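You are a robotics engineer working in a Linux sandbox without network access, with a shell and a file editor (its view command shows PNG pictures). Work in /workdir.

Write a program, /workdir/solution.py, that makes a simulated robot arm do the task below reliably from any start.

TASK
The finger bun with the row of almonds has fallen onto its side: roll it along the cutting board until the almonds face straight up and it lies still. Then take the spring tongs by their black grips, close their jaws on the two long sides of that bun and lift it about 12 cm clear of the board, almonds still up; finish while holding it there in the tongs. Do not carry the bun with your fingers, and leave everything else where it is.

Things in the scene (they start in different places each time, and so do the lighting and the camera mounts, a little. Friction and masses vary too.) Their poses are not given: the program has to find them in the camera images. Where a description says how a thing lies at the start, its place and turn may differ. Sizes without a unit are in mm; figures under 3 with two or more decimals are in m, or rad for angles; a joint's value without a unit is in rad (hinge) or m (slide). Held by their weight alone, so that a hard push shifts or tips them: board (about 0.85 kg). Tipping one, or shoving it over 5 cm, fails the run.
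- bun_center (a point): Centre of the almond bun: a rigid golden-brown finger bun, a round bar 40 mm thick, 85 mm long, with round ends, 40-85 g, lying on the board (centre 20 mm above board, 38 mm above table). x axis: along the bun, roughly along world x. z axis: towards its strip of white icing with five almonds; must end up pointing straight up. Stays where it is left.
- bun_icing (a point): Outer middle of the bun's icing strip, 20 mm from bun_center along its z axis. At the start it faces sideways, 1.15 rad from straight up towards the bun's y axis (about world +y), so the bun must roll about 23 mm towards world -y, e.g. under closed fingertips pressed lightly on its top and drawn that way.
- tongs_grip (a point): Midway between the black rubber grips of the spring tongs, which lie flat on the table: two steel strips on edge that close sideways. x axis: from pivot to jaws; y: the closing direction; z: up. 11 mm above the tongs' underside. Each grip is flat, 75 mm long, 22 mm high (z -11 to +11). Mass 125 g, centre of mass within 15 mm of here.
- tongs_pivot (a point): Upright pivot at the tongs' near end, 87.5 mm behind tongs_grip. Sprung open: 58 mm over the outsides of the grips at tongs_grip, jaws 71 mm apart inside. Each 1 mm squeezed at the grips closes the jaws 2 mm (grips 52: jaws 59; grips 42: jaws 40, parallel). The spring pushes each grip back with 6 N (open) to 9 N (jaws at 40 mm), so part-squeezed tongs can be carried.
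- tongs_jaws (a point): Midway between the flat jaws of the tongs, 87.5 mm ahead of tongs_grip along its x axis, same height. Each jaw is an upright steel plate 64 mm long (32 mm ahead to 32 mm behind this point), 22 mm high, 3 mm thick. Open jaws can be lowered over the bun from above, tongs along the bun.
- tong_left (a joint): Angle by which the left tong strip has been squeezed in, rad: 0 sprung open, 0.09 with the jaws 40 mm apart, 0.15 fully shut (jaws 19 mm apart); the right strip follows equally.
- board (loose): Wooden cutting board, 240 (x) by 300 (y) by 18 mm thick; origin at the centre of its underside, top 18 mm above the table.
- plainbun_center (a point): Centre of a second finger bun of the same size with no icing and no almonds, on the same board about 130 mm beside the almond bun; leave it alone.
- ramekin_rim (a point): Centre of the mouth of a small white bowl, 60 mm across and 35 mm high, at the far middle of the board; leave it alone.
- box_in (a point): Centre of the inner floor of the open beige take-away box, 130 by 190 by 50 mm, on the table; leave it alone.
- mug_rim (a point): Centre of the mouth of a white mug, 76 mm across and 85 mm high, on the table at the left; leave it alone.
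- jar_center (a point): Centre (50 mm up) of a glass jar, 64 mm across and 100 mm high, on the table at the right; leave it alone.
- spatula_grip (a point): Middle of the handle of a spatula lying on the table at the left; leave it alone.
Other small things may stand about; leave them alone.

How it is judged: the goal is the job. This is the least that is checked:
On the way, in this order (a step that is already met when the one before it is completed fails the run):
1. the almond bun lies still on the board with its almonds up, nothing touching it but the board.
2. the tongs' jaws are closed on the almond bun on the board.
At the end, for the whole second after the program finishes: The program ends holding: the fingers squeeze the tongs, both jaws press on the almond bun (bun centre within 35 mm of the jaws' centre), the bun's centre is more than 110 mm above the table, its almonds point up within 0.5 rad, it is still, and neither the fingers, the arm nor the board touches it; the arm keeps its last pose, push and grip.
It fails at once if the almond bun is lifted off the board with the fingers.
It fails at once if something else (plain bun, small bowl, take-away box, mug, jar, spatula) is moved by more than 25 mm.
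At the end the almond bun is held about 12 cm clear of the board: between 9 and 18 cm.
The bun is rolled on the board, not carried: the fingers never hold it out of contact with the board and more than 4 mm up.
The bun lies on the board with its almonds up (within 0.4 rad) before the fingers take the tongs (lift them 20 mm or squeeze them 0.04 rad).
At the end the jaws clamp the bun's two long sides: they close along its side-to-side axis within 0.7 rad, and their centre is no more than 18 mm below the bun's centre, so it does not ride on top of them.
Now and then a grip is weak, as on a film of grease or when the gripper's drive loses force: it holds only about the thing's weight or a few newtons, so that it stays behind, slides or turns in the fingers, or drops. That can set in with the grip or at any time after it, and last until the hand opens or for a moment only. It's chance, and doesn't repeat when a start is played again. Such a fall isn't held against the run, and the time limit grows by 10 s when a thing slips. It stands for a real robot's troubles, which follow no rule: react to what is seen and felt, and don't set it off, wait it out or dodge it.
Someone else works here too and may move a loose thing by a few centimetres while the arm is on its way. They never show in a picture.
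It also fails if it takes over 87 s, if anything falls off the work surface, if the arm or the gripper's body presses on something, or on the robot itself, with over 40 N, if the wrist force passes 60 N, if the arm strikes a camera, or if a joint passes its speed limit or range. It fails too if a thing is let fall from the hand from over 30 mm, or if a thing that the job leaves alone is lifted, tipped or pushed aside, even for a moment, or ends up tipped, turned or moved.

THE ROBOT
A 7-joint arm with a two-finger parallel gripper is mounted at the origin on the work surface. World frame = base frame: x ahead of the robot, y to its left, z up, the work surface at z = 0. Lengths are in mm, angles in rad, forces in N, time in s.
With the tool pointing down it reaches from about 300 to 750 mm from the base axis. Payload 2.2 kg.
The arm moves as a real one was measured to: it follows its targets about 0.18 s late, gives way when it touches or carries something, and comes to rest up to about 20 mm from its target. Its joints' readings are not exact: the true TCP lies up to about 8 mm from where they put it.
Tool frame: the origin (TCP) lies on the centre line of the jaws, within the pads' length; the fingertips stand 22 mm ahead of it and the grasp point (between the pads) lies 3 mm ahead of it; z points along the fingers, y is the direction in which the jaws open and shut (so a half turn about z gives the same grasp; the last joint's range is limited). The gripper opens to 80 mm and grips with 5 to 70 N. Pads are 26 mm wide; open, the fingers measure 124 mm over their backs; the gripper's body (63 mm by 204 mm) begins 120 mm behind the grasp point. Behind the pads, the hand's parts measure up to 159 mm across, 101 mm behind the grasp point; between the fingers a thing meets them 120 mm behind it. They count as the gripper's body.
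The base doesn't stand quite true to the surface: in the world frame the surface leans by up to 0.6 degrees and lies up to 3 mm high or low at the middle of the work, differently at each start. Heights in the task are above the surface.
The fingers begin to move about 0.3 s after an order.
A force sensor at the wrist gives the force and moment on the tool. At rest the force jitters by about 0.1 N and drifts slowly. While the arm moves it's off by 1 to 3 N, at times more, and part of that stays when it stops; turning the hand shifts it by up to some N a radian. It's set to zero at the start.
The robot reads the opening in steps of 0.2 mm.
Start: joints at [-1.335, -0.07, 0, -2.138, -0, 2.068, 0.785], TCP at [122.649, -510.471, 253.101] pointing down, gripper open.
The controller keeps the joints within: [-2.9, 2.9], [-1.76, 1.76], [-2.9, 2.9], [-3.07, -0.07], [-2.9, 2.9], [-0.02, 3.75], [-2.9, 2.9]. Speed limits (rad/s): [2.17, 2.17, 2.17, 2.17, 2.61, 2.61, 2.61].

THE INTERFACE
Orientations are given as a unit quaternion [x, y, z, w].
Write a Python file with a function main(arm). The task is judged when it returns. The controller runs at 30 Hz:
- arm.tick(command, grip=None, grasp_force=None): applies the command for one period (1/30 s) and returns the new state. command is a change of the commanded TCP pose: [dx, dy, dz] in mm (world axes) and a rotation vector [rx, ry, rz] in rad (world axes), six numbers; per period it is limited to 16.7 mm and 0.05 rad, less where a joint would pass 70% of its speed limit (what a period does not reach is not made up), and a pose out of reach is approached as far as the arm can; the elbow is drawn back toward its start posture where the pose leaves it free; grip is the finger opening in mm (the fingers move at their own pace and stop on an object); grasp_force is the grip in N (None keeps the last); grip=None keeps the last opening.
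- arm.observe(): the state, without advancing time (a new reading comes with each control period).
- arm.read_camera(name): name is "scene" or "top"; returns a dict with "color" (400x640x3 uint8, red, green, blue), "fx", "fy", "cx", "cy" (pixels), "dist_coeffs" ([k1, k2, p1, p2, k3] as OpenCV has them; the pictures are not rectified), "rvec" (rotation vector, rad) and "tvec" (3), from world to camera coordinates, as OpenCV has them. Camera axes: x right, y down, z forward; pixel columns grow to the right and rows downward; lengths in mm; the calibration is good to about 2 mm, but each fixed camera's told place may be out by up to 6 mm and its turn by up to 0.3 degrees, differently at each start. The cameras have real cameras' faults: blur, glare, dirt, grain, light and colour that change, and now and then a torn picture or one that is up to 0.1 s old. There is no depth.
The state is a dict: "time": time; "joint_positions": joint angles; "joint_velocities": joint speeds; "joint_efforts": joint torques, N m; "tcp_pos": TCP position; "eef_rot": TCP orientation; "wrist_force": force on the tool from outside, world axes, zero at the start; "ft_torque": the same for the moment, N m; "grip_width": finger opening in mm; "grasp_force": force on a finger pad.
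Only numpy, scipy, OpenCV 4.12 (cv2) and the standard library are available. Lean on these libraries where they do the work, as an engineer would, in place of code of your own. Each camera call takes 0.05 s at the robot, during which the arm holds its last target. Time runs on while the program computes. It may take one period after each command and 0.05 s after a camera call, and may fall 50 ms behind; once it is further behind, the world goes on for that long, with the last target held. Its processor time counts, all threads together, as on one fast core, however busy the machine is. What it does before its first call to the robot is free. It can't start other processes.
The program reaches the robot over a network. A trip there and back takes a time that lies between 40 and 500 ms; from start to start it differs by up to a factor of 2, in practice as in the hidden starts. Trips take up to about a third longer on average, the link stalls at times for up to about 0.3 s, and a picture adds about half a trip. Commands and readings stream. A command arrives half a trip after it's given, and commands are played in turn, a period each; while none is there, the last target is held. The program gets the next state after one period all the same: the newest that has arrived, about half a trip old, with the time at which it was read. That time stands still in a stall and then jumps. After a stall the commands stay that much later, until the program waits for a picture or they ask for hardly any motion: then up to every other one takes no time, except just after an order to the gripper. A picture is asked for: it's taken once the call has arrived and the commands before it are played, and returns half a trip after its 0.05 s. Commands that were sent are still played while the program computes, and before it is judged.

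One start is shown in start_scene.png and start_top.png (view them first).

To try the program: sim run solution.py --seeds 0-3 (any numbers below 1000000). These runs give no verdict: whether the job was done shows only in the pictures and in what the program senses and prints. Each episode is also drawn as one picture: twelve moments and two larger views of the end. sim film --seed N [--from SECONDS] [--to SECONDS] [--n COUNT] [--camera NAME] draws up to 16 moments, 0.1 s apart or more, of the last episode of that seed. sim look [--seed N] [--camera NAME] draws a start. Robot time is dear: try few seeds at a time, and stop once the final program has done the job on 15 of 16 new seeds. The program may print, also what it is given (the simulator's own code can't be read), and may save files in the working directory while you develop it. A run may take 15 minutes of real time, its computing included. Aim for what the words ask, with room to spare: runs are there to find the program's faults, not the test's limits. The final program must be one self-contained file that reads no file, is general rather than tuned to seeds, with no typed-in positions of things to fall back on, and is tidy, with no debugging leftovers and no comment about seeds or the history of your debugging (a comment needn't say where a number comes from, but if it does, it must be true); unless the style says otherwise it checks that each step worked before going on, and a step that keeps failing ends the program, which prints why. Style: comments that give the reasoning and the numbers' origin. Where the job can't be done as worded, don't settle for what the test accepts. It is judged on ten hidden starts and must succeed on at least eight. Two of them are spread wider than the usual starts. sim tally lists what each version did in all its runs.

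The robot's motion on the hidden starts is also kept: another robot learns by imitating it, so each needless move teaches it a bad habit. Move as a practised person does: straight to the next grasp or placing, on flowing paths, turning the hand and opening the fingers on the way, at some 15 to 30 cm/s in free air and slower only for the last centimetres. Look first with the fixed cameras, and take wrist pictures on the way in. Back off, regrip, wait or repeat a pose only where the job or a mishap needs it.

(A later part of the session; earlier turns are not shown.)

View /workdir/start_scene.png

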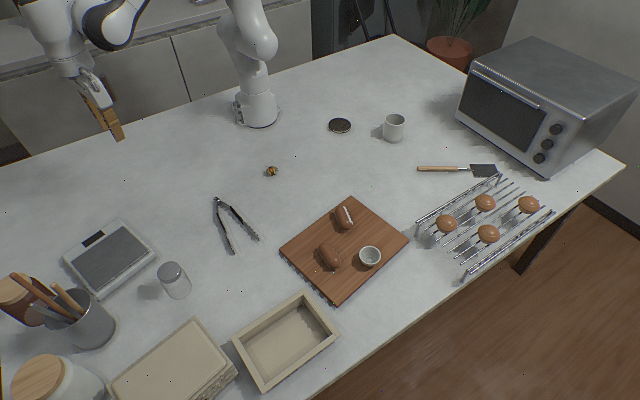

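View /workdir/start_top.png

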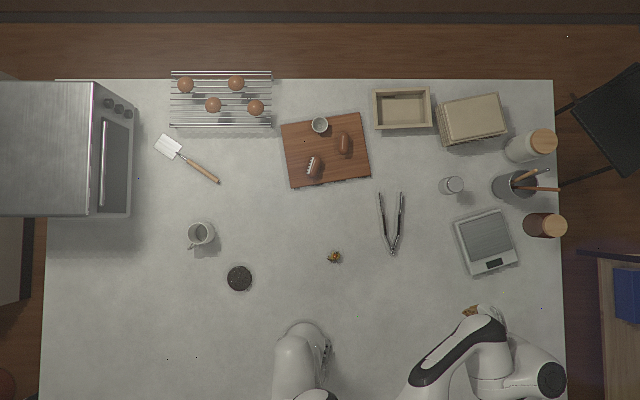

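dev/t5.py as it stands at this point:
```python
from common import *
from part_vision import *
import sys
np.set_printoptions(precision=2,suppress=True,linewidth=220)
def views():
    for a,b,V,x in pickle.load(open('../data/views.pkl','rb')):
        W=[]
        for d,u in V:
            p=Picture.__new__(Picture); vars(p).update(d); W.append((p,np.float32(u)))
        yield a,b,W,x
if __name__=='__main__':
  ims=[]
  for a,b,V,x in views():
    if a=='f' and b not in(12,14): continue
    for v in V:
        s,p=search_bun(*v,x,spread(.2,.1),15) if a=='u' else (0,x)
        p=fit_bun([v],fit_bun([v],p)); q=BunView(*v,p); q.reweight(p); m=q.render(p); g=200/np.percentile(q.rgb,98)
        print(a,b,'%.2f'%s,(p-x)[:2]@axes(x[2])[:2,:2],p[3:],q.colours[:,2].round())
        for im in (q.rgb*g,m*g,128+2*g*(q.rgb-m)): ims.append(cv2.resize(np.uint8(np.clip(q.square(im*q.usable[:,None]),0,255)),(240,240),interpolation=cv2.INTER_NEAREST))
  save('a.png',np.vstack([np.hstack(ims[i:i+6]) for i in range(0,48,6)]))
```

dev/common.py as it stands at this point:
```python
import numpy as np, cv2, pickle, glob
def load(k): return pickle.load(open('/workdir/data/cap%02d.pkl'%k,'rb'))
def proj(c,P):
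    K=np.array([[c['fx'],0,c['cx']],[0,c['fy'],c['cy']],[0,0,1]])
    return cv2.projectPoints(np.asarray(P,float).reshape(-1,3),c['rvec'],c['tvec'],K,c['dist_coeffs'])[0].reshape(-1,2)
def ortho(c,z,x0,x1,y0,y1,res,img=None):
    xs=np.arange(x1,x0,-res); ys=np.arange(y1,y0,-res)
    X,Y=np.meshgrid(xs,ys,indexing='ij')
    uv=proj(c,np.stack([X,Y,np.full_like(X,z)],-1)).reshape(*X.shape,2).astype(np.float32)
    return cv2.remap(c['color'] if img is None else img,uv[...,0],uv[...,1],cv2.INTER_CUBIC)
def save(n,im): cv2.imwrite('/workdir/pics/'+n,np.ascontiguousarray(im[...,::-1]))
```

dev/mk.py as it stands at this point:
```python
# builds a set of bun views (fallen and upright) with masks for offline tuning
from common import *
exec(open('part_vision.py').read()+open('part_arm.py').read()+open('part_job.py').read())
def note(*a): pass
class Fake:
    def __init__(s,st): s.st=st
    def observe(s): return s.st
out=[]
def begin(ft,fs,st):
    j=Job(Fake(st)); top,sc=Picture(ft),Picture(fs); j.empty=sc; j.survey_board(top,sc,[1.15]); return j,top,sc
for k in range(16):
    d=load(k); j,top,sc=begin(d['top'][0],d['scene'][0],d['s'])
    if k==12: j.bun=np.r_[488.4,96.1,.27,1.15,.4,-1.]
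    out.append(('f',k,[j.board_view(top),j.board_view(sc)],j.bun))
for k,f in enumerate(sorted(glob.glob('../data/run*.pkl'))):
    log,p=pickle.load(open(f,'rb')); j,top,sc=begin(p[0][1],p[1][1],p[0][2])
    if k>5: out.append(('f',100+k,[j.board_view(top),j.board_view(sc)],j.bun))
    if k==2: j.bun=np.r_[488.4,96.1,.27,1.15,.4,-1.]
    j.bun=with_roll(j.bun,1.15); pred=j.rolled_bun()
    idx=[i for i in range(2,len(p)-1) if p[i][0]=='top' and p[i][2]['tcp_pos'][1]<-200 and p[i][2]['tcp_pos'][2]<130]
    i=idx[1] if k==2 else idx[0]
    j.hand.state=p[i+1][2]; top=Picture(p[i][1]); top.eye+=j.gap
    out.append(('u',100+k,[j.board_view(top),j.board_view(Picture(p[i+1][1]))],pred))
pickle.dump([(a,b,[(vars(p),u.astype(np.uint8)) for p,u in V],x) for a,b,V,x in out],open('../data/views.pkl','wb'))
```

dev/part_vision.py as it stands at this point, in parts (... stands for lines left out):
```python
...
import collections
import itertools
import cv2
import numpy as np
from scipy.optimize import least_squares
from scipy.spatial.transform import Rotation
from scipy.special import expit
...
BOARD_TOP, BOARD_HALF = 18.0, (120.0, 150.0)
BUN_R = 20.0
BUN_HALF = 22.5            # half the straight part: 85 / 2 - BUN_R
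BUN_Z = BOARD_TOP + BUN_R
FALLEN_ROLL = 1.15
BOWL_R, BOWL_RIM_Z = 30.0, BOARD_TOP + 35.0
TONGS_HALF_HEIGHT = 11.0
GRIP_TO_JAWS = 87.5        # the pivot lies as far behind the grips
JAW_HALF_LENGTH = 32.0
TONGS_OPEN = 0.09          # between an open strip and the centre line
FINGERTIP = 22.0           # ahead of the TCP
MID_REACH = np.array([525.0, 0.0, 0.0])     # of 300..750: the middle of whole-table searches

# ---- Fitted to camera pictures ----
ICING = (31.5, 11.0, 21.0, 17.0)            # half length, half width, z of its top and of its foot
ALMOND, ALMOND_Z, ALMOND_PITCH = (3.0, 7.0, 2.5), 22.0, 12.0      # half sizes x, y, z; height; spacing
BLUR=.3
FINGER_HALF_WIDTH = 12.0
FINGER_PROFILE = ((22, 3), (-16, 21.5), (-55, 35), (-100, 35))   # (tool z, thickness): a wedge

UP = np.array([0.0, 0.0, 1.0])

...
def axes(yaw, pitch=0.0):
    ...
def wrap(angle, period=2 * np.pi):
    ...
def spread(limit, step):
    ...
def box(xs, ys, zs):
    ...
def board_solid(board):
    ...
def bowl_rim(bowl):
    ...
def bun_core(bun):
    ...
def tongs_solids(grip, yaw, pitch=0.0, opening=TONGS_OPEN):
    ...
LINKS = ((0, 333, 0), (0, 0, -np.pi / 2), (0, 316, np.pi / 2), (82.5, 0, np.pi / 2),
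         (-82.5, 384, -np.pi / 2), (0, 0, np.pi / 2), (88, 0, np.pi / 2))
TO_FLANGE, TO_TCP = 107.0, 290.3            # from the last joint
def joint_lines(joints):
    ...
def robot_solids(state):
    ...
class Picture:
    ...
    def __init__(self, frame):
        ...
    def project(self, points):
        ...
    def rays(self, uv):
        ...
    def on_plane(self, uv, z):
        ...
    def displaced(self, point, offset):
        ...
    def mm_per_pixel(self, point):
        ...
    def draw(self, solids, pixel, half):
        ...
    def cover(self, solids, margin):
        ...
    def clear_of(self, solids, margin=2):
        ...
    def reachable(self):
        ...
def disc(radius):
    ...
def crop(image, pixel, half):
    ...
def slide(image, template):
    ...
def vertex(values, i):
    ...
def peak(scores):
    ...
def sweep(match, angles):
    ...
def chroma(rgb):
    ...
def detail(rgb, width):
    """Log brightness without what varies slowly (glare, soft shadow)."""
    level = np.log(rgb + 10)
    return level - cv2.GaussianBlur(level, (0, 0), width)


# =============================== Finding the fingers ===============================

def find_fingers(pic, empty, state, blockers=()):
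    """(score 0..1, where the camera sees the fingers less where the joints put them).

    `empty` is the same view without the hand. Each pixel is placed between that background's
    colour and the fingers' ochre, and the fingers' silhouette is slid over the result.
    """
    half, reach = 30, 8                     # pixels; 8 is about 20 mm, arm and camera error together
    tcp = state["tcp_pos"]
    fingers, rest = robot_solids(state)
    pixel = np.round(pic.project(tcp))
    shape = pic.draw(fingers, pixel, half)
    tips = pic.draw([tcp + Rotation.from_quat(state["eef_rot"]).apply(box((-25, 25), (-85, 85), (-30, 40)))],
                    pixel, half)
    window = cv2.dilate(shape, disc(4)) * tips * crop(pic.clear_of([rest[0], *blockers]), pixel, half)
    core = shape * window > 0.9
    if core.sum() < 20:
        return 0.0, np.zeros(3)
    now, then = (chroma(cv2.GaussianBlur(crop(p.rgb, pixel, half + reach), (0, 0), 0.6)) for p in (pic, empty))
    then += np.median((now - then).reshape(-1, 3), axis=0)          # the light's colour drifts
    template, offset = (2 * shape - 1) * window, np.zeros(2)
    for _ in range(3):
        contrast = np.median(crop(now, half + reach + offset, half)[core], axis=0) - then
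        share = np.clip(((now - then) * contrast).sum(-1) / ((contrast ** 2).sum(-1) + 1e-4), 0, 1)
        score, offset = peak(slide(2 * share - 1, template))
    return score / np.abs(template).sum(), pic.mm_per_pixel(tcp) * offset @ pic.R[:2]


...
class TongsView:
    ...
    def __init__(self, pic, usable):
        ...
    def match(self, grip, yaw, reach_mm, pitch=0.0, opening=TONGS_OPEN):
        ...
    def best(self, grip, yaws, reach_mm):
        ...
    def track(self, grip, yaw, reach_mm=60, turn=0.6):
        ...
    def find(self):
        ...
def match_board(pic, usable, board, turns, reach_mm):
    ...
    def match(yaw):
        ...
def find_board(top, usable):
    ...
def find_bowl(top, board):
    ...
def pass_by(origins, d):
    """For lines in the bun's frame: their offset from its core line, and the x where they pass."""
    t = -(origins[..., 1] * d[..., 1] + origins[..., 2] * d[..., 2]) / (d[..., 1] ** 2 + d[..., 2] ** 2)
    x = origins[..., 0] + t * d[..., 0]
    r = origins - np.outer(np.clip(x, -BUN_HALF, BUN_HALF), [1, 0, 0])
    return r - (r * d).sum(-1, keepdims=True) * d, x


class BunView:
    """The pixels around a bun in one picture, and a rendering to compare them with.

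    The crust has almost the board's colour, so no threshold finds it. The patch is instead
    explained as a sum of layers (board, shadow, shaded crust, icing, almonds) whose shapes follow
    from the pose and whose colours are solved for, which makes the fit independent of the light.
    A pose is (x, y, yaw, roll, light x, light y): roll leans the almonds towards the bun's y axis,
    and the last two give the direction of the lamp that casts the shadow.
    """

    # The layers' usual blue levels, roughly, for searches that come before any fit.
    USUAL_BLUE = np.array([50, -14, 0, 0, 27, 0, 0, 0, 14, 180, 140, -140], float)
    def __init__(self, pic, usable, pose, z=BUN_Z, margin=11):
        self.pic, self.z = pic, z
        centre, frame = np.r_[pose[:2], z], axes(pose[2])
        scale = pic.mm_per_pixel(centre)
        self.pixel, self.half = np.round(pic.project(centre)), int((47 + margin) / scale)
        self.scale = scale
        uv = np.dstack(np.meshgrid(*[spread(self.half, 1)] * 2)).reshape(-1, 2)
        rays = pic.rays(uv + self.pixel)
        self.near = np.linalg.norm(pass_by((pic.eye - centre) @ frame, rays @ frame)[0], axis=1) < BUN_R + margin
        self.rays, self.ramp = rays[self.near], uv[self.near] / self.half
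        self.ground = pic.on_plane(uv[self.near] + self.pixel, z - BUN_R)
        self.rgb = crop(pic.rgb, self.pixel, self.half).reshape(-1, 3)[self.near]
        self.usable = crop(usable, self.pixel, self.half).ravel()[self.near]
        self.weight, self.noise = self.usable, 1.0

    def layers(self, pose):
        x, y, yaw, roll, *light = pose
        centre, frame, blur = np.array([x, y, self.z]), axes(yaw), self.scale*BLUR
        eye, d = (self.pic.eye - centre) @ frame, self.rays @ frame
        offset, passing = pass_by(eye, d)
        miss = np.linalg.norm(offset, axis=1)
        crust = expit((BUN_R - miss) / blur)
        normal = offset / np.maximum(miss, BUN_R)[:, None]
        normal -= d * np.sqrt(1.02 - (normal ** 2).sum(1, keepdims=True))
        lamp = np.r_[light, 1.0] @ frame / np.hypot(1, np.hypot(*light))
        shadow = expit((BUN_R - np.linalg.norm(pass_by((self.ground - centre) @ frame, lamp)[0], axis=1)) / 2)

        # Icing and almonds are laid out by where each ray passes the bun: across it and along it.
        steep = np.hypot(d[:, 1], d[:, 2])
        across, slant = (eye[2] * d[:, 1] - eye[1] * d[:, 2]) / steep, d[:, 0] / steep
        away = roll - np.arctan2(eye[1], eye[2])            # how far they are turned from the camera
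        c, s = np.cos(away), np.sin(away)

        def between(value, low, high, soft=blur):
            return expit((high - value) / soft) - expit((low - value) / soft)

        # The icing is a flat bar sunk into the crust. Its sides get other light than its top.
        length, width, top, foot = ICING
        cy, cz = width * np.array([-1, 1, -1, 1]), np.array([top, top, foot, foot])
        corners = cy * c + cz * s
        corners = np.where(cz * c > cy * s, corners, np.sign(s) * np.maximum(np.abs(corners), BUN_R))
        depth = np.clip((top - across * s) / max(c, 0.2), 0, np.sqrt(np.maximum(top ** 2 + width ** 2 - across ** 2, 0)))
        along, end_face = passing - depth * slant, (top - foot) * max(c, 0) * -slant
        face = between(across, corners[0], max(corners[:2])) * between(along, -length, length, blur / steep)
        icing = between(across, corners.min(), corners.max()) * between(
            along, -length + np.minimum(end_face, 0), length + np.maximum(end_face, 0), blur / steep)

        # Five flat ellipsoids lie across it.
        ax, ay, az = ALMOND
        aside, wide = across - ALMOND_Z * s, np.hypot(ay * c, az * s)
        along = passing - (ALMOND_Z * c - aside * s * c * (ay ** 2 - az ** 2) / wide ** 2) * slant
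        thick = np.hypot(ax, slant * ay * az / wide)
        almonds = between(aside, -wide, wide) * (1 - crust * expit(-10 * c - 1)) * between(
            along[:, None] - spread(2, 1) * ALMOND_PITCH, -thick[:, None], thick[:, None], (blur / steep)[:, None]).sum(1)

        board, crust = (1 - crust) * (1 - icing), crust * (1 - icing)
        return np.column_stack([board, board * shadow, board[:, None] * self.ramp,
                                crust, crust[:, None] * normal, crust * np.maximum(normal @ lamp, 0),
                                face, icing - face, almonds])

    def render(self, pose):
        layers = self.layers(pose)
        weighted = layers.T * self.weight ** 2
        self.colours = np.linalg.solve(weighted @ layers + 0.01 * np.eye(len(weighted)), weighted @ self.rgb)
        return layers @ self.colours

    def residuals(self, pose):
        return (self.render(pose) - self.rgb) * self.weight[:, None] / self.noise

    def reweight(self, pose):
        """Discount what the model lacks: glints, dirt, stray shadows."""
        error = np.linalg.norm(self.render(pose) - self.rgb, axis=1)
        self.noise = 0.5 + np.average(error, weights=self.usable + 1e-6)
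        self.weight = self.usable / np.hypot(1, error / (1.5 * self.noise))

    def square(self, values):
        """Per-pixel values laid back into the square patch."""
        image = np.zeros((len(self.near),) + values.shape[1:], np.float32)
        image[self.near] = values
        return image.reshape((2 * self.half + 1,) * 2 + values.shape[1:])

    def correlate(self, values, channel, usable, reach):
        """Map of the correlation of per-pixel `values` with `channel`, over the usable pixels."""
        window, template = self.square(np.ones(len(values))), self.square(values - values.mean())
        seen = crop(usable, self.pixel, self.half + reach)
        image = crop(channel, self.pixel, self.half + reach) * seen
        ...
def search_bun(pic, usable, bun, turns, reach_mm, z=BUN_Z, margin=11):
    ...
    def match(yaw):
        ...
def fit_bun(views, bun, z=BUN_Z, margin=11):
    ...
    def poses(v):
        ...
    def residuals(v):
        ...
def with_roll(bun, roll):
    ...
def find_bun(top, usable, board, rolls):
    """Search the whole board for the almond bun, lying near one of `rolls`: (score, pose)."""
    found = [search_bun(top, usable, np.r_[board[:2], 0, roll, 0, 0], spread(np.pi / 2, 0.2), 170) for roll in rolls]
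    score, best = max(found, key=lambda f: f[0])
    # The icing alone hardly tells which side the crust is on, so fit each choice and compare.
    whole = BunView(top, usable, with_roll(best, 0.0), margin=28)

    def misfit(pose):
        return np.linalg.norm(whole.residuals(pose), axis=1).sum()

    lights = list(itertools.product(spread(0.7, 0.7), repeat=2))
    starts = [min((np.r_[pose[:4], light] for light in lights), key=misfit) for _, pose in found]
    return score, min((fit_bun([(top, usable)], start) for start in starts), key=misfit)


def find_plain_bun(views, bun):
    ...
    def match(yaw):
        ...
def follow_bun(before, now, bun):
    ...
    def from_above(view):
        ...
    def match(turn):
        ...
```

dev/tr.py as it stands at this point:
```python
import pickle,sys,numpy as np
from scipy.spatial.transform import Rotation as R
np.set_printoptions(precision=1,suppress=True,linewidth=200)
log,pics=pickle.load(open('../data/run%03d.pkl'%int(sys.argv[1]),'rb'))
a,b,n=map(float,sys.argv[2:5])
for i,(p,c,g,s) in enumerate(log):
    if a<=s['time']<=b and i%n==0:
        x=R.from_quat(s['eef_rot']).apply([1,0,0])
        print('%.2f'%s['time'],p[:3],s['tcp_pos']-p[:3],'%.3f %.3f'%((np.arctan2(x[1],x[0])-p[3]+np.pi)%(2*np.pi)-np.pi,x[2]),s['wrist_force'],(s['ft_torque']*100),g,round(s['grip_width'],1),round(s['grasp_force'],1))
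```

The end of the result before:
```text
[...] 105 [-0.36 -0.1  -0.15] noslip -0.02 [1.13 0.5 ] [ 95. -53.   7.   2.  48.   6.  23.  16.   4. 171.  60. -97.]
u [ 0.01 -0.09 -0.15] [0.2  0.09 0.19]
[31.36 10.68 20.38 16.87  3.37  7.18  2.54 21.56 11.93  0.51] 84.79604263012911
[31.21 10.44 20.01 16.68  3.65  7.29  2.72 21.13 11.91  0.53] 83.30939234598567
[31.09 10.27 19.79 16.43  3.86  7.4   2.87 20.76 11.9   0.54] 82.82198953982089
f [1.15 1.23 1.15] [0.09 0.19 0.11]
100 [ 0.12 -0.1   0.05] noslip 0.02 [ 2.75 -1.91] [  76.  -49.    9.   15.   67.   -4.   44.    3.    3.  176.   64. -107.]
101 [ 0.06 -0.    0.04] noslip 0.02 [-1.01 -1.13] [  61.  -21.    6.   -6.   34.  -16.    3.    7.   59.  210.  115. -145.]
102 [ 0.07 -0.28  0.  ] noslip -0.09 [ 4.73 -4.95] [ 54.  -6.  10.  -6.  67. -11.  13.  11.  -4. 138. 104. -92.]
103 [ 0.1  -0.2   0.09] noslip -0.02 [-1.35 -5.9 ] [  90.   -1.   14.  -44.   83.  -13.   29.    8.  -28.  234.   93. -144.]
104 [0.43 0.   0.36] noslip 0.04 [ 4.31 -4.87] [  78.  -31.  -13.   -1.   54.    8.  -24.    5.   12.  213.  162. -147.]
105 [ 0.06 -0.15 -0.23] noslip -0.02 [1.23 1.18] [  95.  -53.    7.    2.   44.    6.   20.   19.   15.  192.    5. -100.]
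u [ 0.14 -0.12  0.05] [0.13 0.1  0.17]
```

```bash
cd /workdir/dev; python3 - <<'E'
s=open('part_vision.py').read()
s=s.replace("ICING = (31.5, 11.0, 21.0, 17.0) ","ICING = (31.4, 11.0, 20.5, 17.0) ").replace("(3.0, 7.0, 2.5), 22.0, 12.0","(2.9, 6.9, 2.2), 21.8, 12.0").replace("BLUR=.3","BLUR=.27")
open('part_vision.py','w').write(s)
E
cat > t7.py <<'E'
from t5 import *
import part_vision as pv, itertools
D=list(views())
L0=BunView.layers; RW=BunView.reweight; RS=BunView.residuals
def test(merge,iw,cw,lw):
    def layers(s,p):
        L=L0(s,p)
        if merge: L[:,9]+=.8*L[:,10]; L[:,10]=0
        return L
    def reweight(s,p):
        L=L0(s,p); ic=s.square(L[:,9]+L[:,10]+L[:,11]); ic=np.clip(2*cv2.GaussianBlur(ic,(0,0),.8),0,1).ravel()[s.near]
        s.weight=s.usable/(1+iw*ic)
        e=np.linalg.norm(s.render(p)-s.rgb,axis=1)/(1+iw*ic); s.noise=.5+np.average(e,weights=s.usable+1e-6); s.weight=s.weight/np.hypot(1,e/(1.5*s.noise))
    def residuals(s,p):
        r=RS(s,p); m=r.mean(1,keepdims=True); return m+cw*(r-m)
    BunView.layers,BunView.reweight,BunView.residuals=layers,reweight,residuals
    out={}
    for kind in 'fu':
      E=[]
      for a,b,V,x in D:
        if a!=kind or (a=='f' and b%2): continue
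        x0=search_bun(*V[0],x,spread(.2,.1),15)[1] if a=='u' else x
        tr=(x0-x)[:2]@axes(x[2])[:2,1]/41 if a=='u' else 1.15
        for d in (-.25,.25):
            E.append(fit_bun(V[::-1],with_roll(x0,x0[3]+d))[3]-tr)
      out[kind]=np.array(E)
    print(merge,iw,cw,'f %.2f %.2f'%(out['f'].mean(),out['f'].std()),'u rms %.2f'%np.sqrt((out['u']**2).mean()),out['u'],flush=True)
c=list(itertools.product((0,1),(0,2,6),(1,2.5)))
for a in c[int(sys.argv[1])::4]: test(*a,0)
E
export OMP_NUM_THREADS=1; for p in 0 1 2 3; do python3 t7.py $p > o$p.txt & done; wait; cat o[0-3].txt | sort
```

```text
0 0 1 f 0.03 0.08 u rms 0.14 [-0.23 -0.01 -0.15  0.01 -0.24 -0.07 -0.18  0.05 -0.02  0.2  -0.12  0.02]
0 0 2.5 f 0.01 0.07 u rms 0.11 [-0.16  0.   -0.12  0.01 -0.21 -0.13 -0.14  0.06 -0.1   0.04 -0.1   0.05]
0 2 1 f 0.03 0.08 u rms 0.13 [-0.26 -0.01 -0.09  0.01 -0.23  0.13 -0.21  0.01 -0.06  0.04 -0.14 -0.01]
0 2 2.5 f -0.01 0.08 u rms 0.10 [-0.18 -0.   -0.06  0.   -0.19  0.05 -0.17  0.09 -0.02  0.04 -0.13  0.01]
0 6 1 f 0.04 0.13 u rms 0.13 [-0.21  0.04 -0.09  0.04 -0.22  0.22 -0.13  0.07 -0.1  -0.02 -0.17  0.01]
0 6 2.5 f -0.03 0.09 u rms 0.08 [-0.03  0.01 -0.07  0.01 -0.17  0.11 -0.08  0.09 -0.03  0.01 -0.14  0.01]
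1 0 1 f 0.06 0.07 u rms 0.13 [-0.25 -0.01 -0.08  0.04 -0.24 -0.14 -0.07  0.06 -0.02  0.17 -0.07  0.06]
1 0 2.5 f 0.04 0.06 u rms 0.09 [-0.13 -0.   -0.05  0.03 -0.2  -0.13 -0.01  0.07 -0.02  0.04 -0.03  0.08]
1 2 1 f 0.05 0.08 u rms 0.11 [-0.23 -0.02 -0.06  0.03 -0.22  0.12 -0.05  0.03 -0.04  0.02 -0.11  0.03]
1 2 2.5 f 0.02 0.08 u rms 0.07 [-0.04 -0.01 -0.05  0.02 -0.18  0.01 -0.01  0.1  -0.02  0.02 -0.1   0.05]
1 6 1 f 0.04 0.14 u rms 0.13 [-0.21  0.03 -0.08  0.05 -0.21  0.23 -0.14  0.09 -0.09 -0.02 -0.14  0.03]
1 6 2.5 f -0.02 0.11 u rms 0.08 [-0.03  0.01 -0.07  0.02 -0.16  0.11 -0.04  0.11 -0.02  0.01 -0.13  0.03]
```

```bash
cd /workdir/dev; python3 - <<'E'
s=open('part_vision.py').read()
def rep(a,b):
    global s
    assert a in s,a
    s=s.replace(a,b)
rep("BLUR=.27\n","")
rep("self.scale = scale","self.blur = 0.27 * scale        # the softness of edges, fitted with the sizes")
rep("self.scale*BLUR","self.blur")
rep("face, icing - face, almonds])","0.8 * icing + 0.2 * face, almonds])")
rep("Its sides get other light than its top.","Its sides are a little darker than its face.")
rep("14, 180, 140, -140]","14, 175, -125]")
a=s.index("    def render(self, pose):"); b=s.index("    def square(")
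s=s[:a]+'''    def render(self, pose):
        layers = self.layers(pose)
        weighted = layers.T * self.weight ** 2
        self.colours = np.linalg.solve(weighted @ layers + 0.01 * np.eye(len(weighted)), weighted @ self.rgb)
        return layers @ self.colours

    def residuals(self, pose):
        """Hue counts more than brightness: it marks the crust's outline, and shadows hardly alter it."""
        error = (self.render(pose) - self.rgb) * self.weight[:, None] / self.noise
        return 2.5 * error - 1.5 * error.mean(1, keepdims=True)

    def reweight(self, pose):
        """Discount what the model lacks (glints, dirt, stray shadows), and the bright icing, whose
        small misfits would drown the faint outline from which the roll follows."""
        icing = cv2.GaussianBlur(self.square(self.layers(pose)[:, -2:].sum(1)), (0, 0), 0.8).ravel()[self.near]
        self.weight = self.usable / (1 + np.clip(4 * icing, 0, 2))
        error = np.linalg.norm(self.render(pose) - self.rgb, axis=1) * self.weight
        self.noise = 0.5 + error.sum() / (self.usable.sum() + 1)
        self.weight = self.weight / np.hypot(1, error / (1.5 * self.noise))

'''+s[b:]
rep("""    found = [search_bun(top, usable, np.r_[board[:2], 0, roll, 0, 0], spread(np.pi / 2, 0.2), 170) for roll in rolls]
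""","""    # The wide margin takes in the true icing when the template sits on a glint beside it.
    found = [search_bun(top, usable, np.r_[board[:2], 0, roll, 0, 0], spread(np.pi / 2, 0.2), 170, margin=28)
             for roll in rolls]
""")
rep("def find_fingers(pic, empty, state, blockers=()):","def find_fingers(pic, empty, state, held=()):")
rep("    shape = pic.draw(fingers, pixel, half)\n","""    near, far = sorted(fingers, key=lambda finger: np.linalg.norm(finger.mean(0) - pic.eye))
    shape = np.minimum(1, pic.draw([near], pixel, half)
                       + pic.draw([far], pixel, half) * (1 - pic.draw(held, pixel, half)))
""")
rep("pic.clear_of([rest[0], *blockers])","pic.clear_of(rest[:1])")
rep("    colour and the fingers' ochre, and the fingers' silhouette is slid over the result.\n","    colour and the fingers' ochre, and the fingers' silhouette is slid over the result. The solids\n    `held` between the fingers hide part of the far one.\n")
open('part_vision.py','w').write(s)
E
OMP_NUM_THREADS=1 python3 t3.py 0 16 | cut -c1-110
cat > t8.py <<'E'
from common import *
exec(open('part_vision.py').read())
import sys
np.set_printoptions(precision=2,suppress=True,linewidth=220)
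ims=[]
for k,way in ((0,None),(1,None),(2,1),(3,1),(4,1),(5,1)):
    log,p=pickle.load(open('../data/run%03d.pkl'%k,'rb')); empty=Picture(p[1][1])
    for n,f,st in p[2:]:
        if n!='scene' or not 30<st['grip_width']<57 or st['tcp_pos'][2]<100: continue
        pic=Picture(f); Rm=Rotation.from_quat(st['eef_rot']).as_matrix(); yaw=np.arctan2(Rm[1,0],Rm[0,0]); pit=-np.arcsin(Rm[2,0])
        flip={0:0,1:0,2:0,3:1,4:1,5:0}[k]
        if k<2: flip=int(np.cos(yaw)<0)
        if flip: yaw+=np.pi; pit=-pit
        op=.06 if st['grip_width']>50 else 0.
        g=st['tcp_pos']+Rm[:,2]*14.5
        s,seen=find_fingers(pic,empty,st,sum(tongs_solids(g,yaw,pit,op),[]))
        fi,rest=robot_solids(st); clear=pic.clear_of([x+seen for x in fi+rest]); g=g+seen
        T=TongsView(pic,clear)
        print(k,'%.1f'%st['time'],'fingers %.2f'%s,seen,'pitch',np.array([T.match(g,yaw,6,pit+d,op).max() for d in (-.6,-.4,-.2,0,.2,.4,.6)]), end=' ')
        if op==0:
            c=g+87.5*axes(yaw,pit)[:,0]; due=np.r_[c[:2],yaw,0,0,0]
            sc,b=search_bun(pic,clear,due,np.zeros(1),12,c[2],0)
            print('bun %.2f'%sc,(b-due)[:2],'displaced',np.array([search_bun(pic,clear,due,np.zeros(1),12,c[2]+dz,0)[0] for dz in (25,35,50,70)]),end='')
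        print()
        pix=np.round(pic.project(g+40*axes(yaw)[:,0])); im=cv2.resize(np.uint8(crop(pic.rgb,pix,45)),None,fx=4,fy=4,interpolation=cv2.INTER_CUBIC)
        for x in sum(tongs_solids(g,yaw,pit,op),[])+[x+seen for x in fi]:
            cv2.polylines(im,[cv2.convexHull(np.int32((pic.project(x)-pix+45.5)*4))],True,(0,255,0))
        ims.append(im)
while len(ims)%5: ims.append(ims[0]*0)
save('a.png',np.vstack([np.hstack(ims[i:i+5]) for i in range(0,len(ims),5)]))
E
python3 t8.py
```

View /workdir/pics/a.png

```text
0 0.62 0.80 [-15.23   4.74] 0.75 [502.55 117.25   0.87   1.18  -0.4    1.13] [ 0.87  1.17 -0.38  0.86] 0.81 [0
1 0.89 0.80 [  6.84 -10.64] 0.81 [531.54  67.72  -0.58   1.19  -0.79   0.17] [-0.59  1.19 -0.72  0.16] 0.85 [0
2 0.89 0.82 [-9.87  1.43] 0.80 [601.51 110.73  -0.27   1.19   0.09   0.55] [-0.26  1.17  0.15  0.97] 0.87 [0.0
3 0.89 0.83 [2.35 0.99] 0.82 [575.13  44.18   0.3    1.19   0.8    0.72] [0.3  1.19 0.81 0.77] 0.78 [0.06 0.25
4 0.87 0.81 [-5.71  4.75] 0.66 [503.62 -43.61  -1.06   1.29  -0.54  -0.23] [-1.06  1.26 -0.52 -0.18] 0.87 [0.0
5 0.86 0.79 [-0.24 -3.06] 0.84 [555.91  62.52   0.14   1.18  -0.09   1.12] [ 0.13  1.18 -0.14  1.1 ] 0.85 [0.0
6 0.91 0.86 [0.75 6.41] 0.83 [448.49 206.96   0.62   1.17  -0.75  -0.1 ] [ 0.62  1.18 -0.83 -0.12] 0.87 [0.06 
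7 0.88 0.75 [-3.68  6.88] 0.81 [536.09 -64.66   0.26   1.21   1.     0.07] [0.24 1.2  0.76 0.15] 0.83 [0.06 0.
8 0.87 0.82 [ 8.74 -2.95] 0.81 [556.9  183.15   0.16   1.18  -0.15  -0.73] [ 0.16  1.18 -0.19 -0.75] 0.84 [0.0
9 0.86 0.77 [-10.91   1.64] 0.73 [532.   210.39   0.72   1.13  -0.33   0.89] [ 0.71  1.09 -0.4   0.71] 0.86 [0
10 0.88 0.81 [2.44 6.13] 0.87 [625.78  -4.4   -0.07   1.17  -1.47   1.24] [-0.06  1.16 -1.28  1.06] 0.87 [0.06
11 0.83 0.82 [ 3.94 -5.08] 0.75 [499.47  95.06   0.04   1.21  -0.09  -0.54] [ 0.03  1.22 -0.12 -0.54] 0.84 [0.
12 0.89 0.80 [ 6.12 -9.47] 0.59 [487.22 255.29   0.4   -0.28   0.18  -1.08] [ 0.41 -0.38  0.15 -1.05] 0.87 [0.
13 0.87 0.77 [-7.   -3.96] 0.80 [576.12  66.55  -0.67   1.18  -0.03   0.74] [-0.67  1.18 -0.07  0.57] 0.88 [0.
14 0.88 0.82 [0.32 0.08] 0.70 [493.88  51.67   0.45   1.21   1.45  -1.08] [ 0.45  1.22  1.5  -1.12] 0.79 [0.07
15 0.89 0.83 [ 3.31 -3.69] 0.70 [594.69 154.49  -0.07   1.26   0.4   -0.82] [-0.08  1.27  0.61 -1.03] 0.85 [0.
0 18.1 fingers 0.78 [-4.17 -2.97  1.4 ] pitch [0.21 0.39 0.56 0.69 0.63 0.52 0.45] 
0 22.9 fingers 0.71 [-2.8  -4.98 -0.63] pitch [0.39 0.52 0.6  0.62 0.61 0.59 0.58] bun 0.76 [-3.18  2.61] displaced [0.61 0.61 0.56 0.36]
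1 19.2 fingers 0.73 [-2.05 -0.63  1.12] pitch [0.2  0.35 0.54 0.65 0.62 0.54 0.5 ] 
1 23.7 fingers 0.70 [-1.36 -1.    0.46] pitch [0.31 0.48 0.65 0.65 0.61 0.6  0.59] bun 0.76 [-2.6  -4.67] displaced [0.52 0.47 0.46 0.57]
2 31.9 fingers 0.85 [ 2.97 -2.45 -3.2 ] pitch [0.19 0.37 0.49 0.53 0.5  0.47 0.4 ] 
2 36.3 fingers 0.80 [ 2.78 -3.66 -3.64] pitch [0.24 0.33 0.49 0.55 0.52 0.47 0.41] bun 0.67 [  7.7  -12.26] displaced [0.3  0.33 0.34 0.25]
3 15.5 fingers 0.38 [23.16 13.36 -9.6 ] pitch [0.2  0.22 0.2  0.18 0.19 0.2  0.23] 
3 39.9 fingers 0.36 [22.04 12.32 -9.34] pitch [0.21 0.23 0.21 0.2  0.21 0.21 0.23] 
3 56.6 fingers 0.47 [-4.58  2.7   4.58] pitch [0.45 0.51 0.56 0.62 0.59 0.51 0.39] 
3 60.5 fingers 0.60 [-5.71 -0.23  3.91] pitch [0.58 0.65 0.67 0.75 0.66 0.59 0.49] bun 0.74 [ 4.22 -1.91] displaced [0.39 0.39 0.39 0.29]
4 14.1 fingers 0.70 [-4.08  4.92  5.61] pitch [0.59 0.68 0.77 0.76 0.66 0.54 0.45] 
4 18.2 fingers 0.70 [-5.    1.64  4.64] pitch [0.56 0.64 0.73 0.76 0.68 0.54 0.39] bun 0.00 [20.32  0.58] displaced [0. 0. 0. 0.]
4 39.2 fingers 0.68 [-4.25  4.7   5.62] pitch [0.54 0.64 0.72 0.72 0.6  0.49 0.43] 
4 43.5 fingers 0.70 [-5.28  2.14  5.12] pitch [0.52 0.6  0.7  0.75 0.69 0.53 0.36] bun 0.00 [20.28  0.59] displaced [0. 0. 0. 0.]
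4 60.1 fingers 0.67 [-3.99  4.56  5.36] pitch [0.57 0.67 0.75 0.76 0.64 0.51 0.43] 
4 64.1 fingers 0.72 [-4.66  1.97  4.55] pitch [0.54 0.63 0.71 0.74 0.67 0.56 0.42] bun 0.01 [20.37  0.64] displaced [0. 0. 0. 0.]
5 17.8 fingers 0.77 [-3.61  2.66  4.06] pitch [0.36 0.46 0.58 0.71 0.58 0.42 0.3 ] 
5 22.0 fingers 0.74 [-3.8   0.18  2.9 ] pitch [0.38 0.5  0.64 0.73 0.67 0.54 0.41] bun 0.59 [-0.75 -2.14] displaced [0.46 0.37 0.22 0.15]
5 42.4 fingers 0.80 [-3.77  1.99  3.82] pitch [0.36 0.48 0.61 0.71 0.58 0.43 0.29] 
5 46.5 fingers 0.77 [-3.81 -0.17  2.72] pitch [0.43 0.56 0.66 0.73 0.67 0.54 0.41] bun 0.64 [-3.67  2.18] displaced [0.48 0.41 0.22 0.13]
5 66.8 fingers 0.78 [-4.22 -2.19  1.96] pitch [0.38 0.5  0.61 0.71 0.58 0.42 0.29] 
5 71.1 fingers 0.77 [-4.   -0.72  2.57] pitch [0.41 0.54 0.63 0.7  0.64 0.53 0.4 ] bun 0.66 [-2.8   2.14] displaced [0.47 0.4  0.24 0.15]
```

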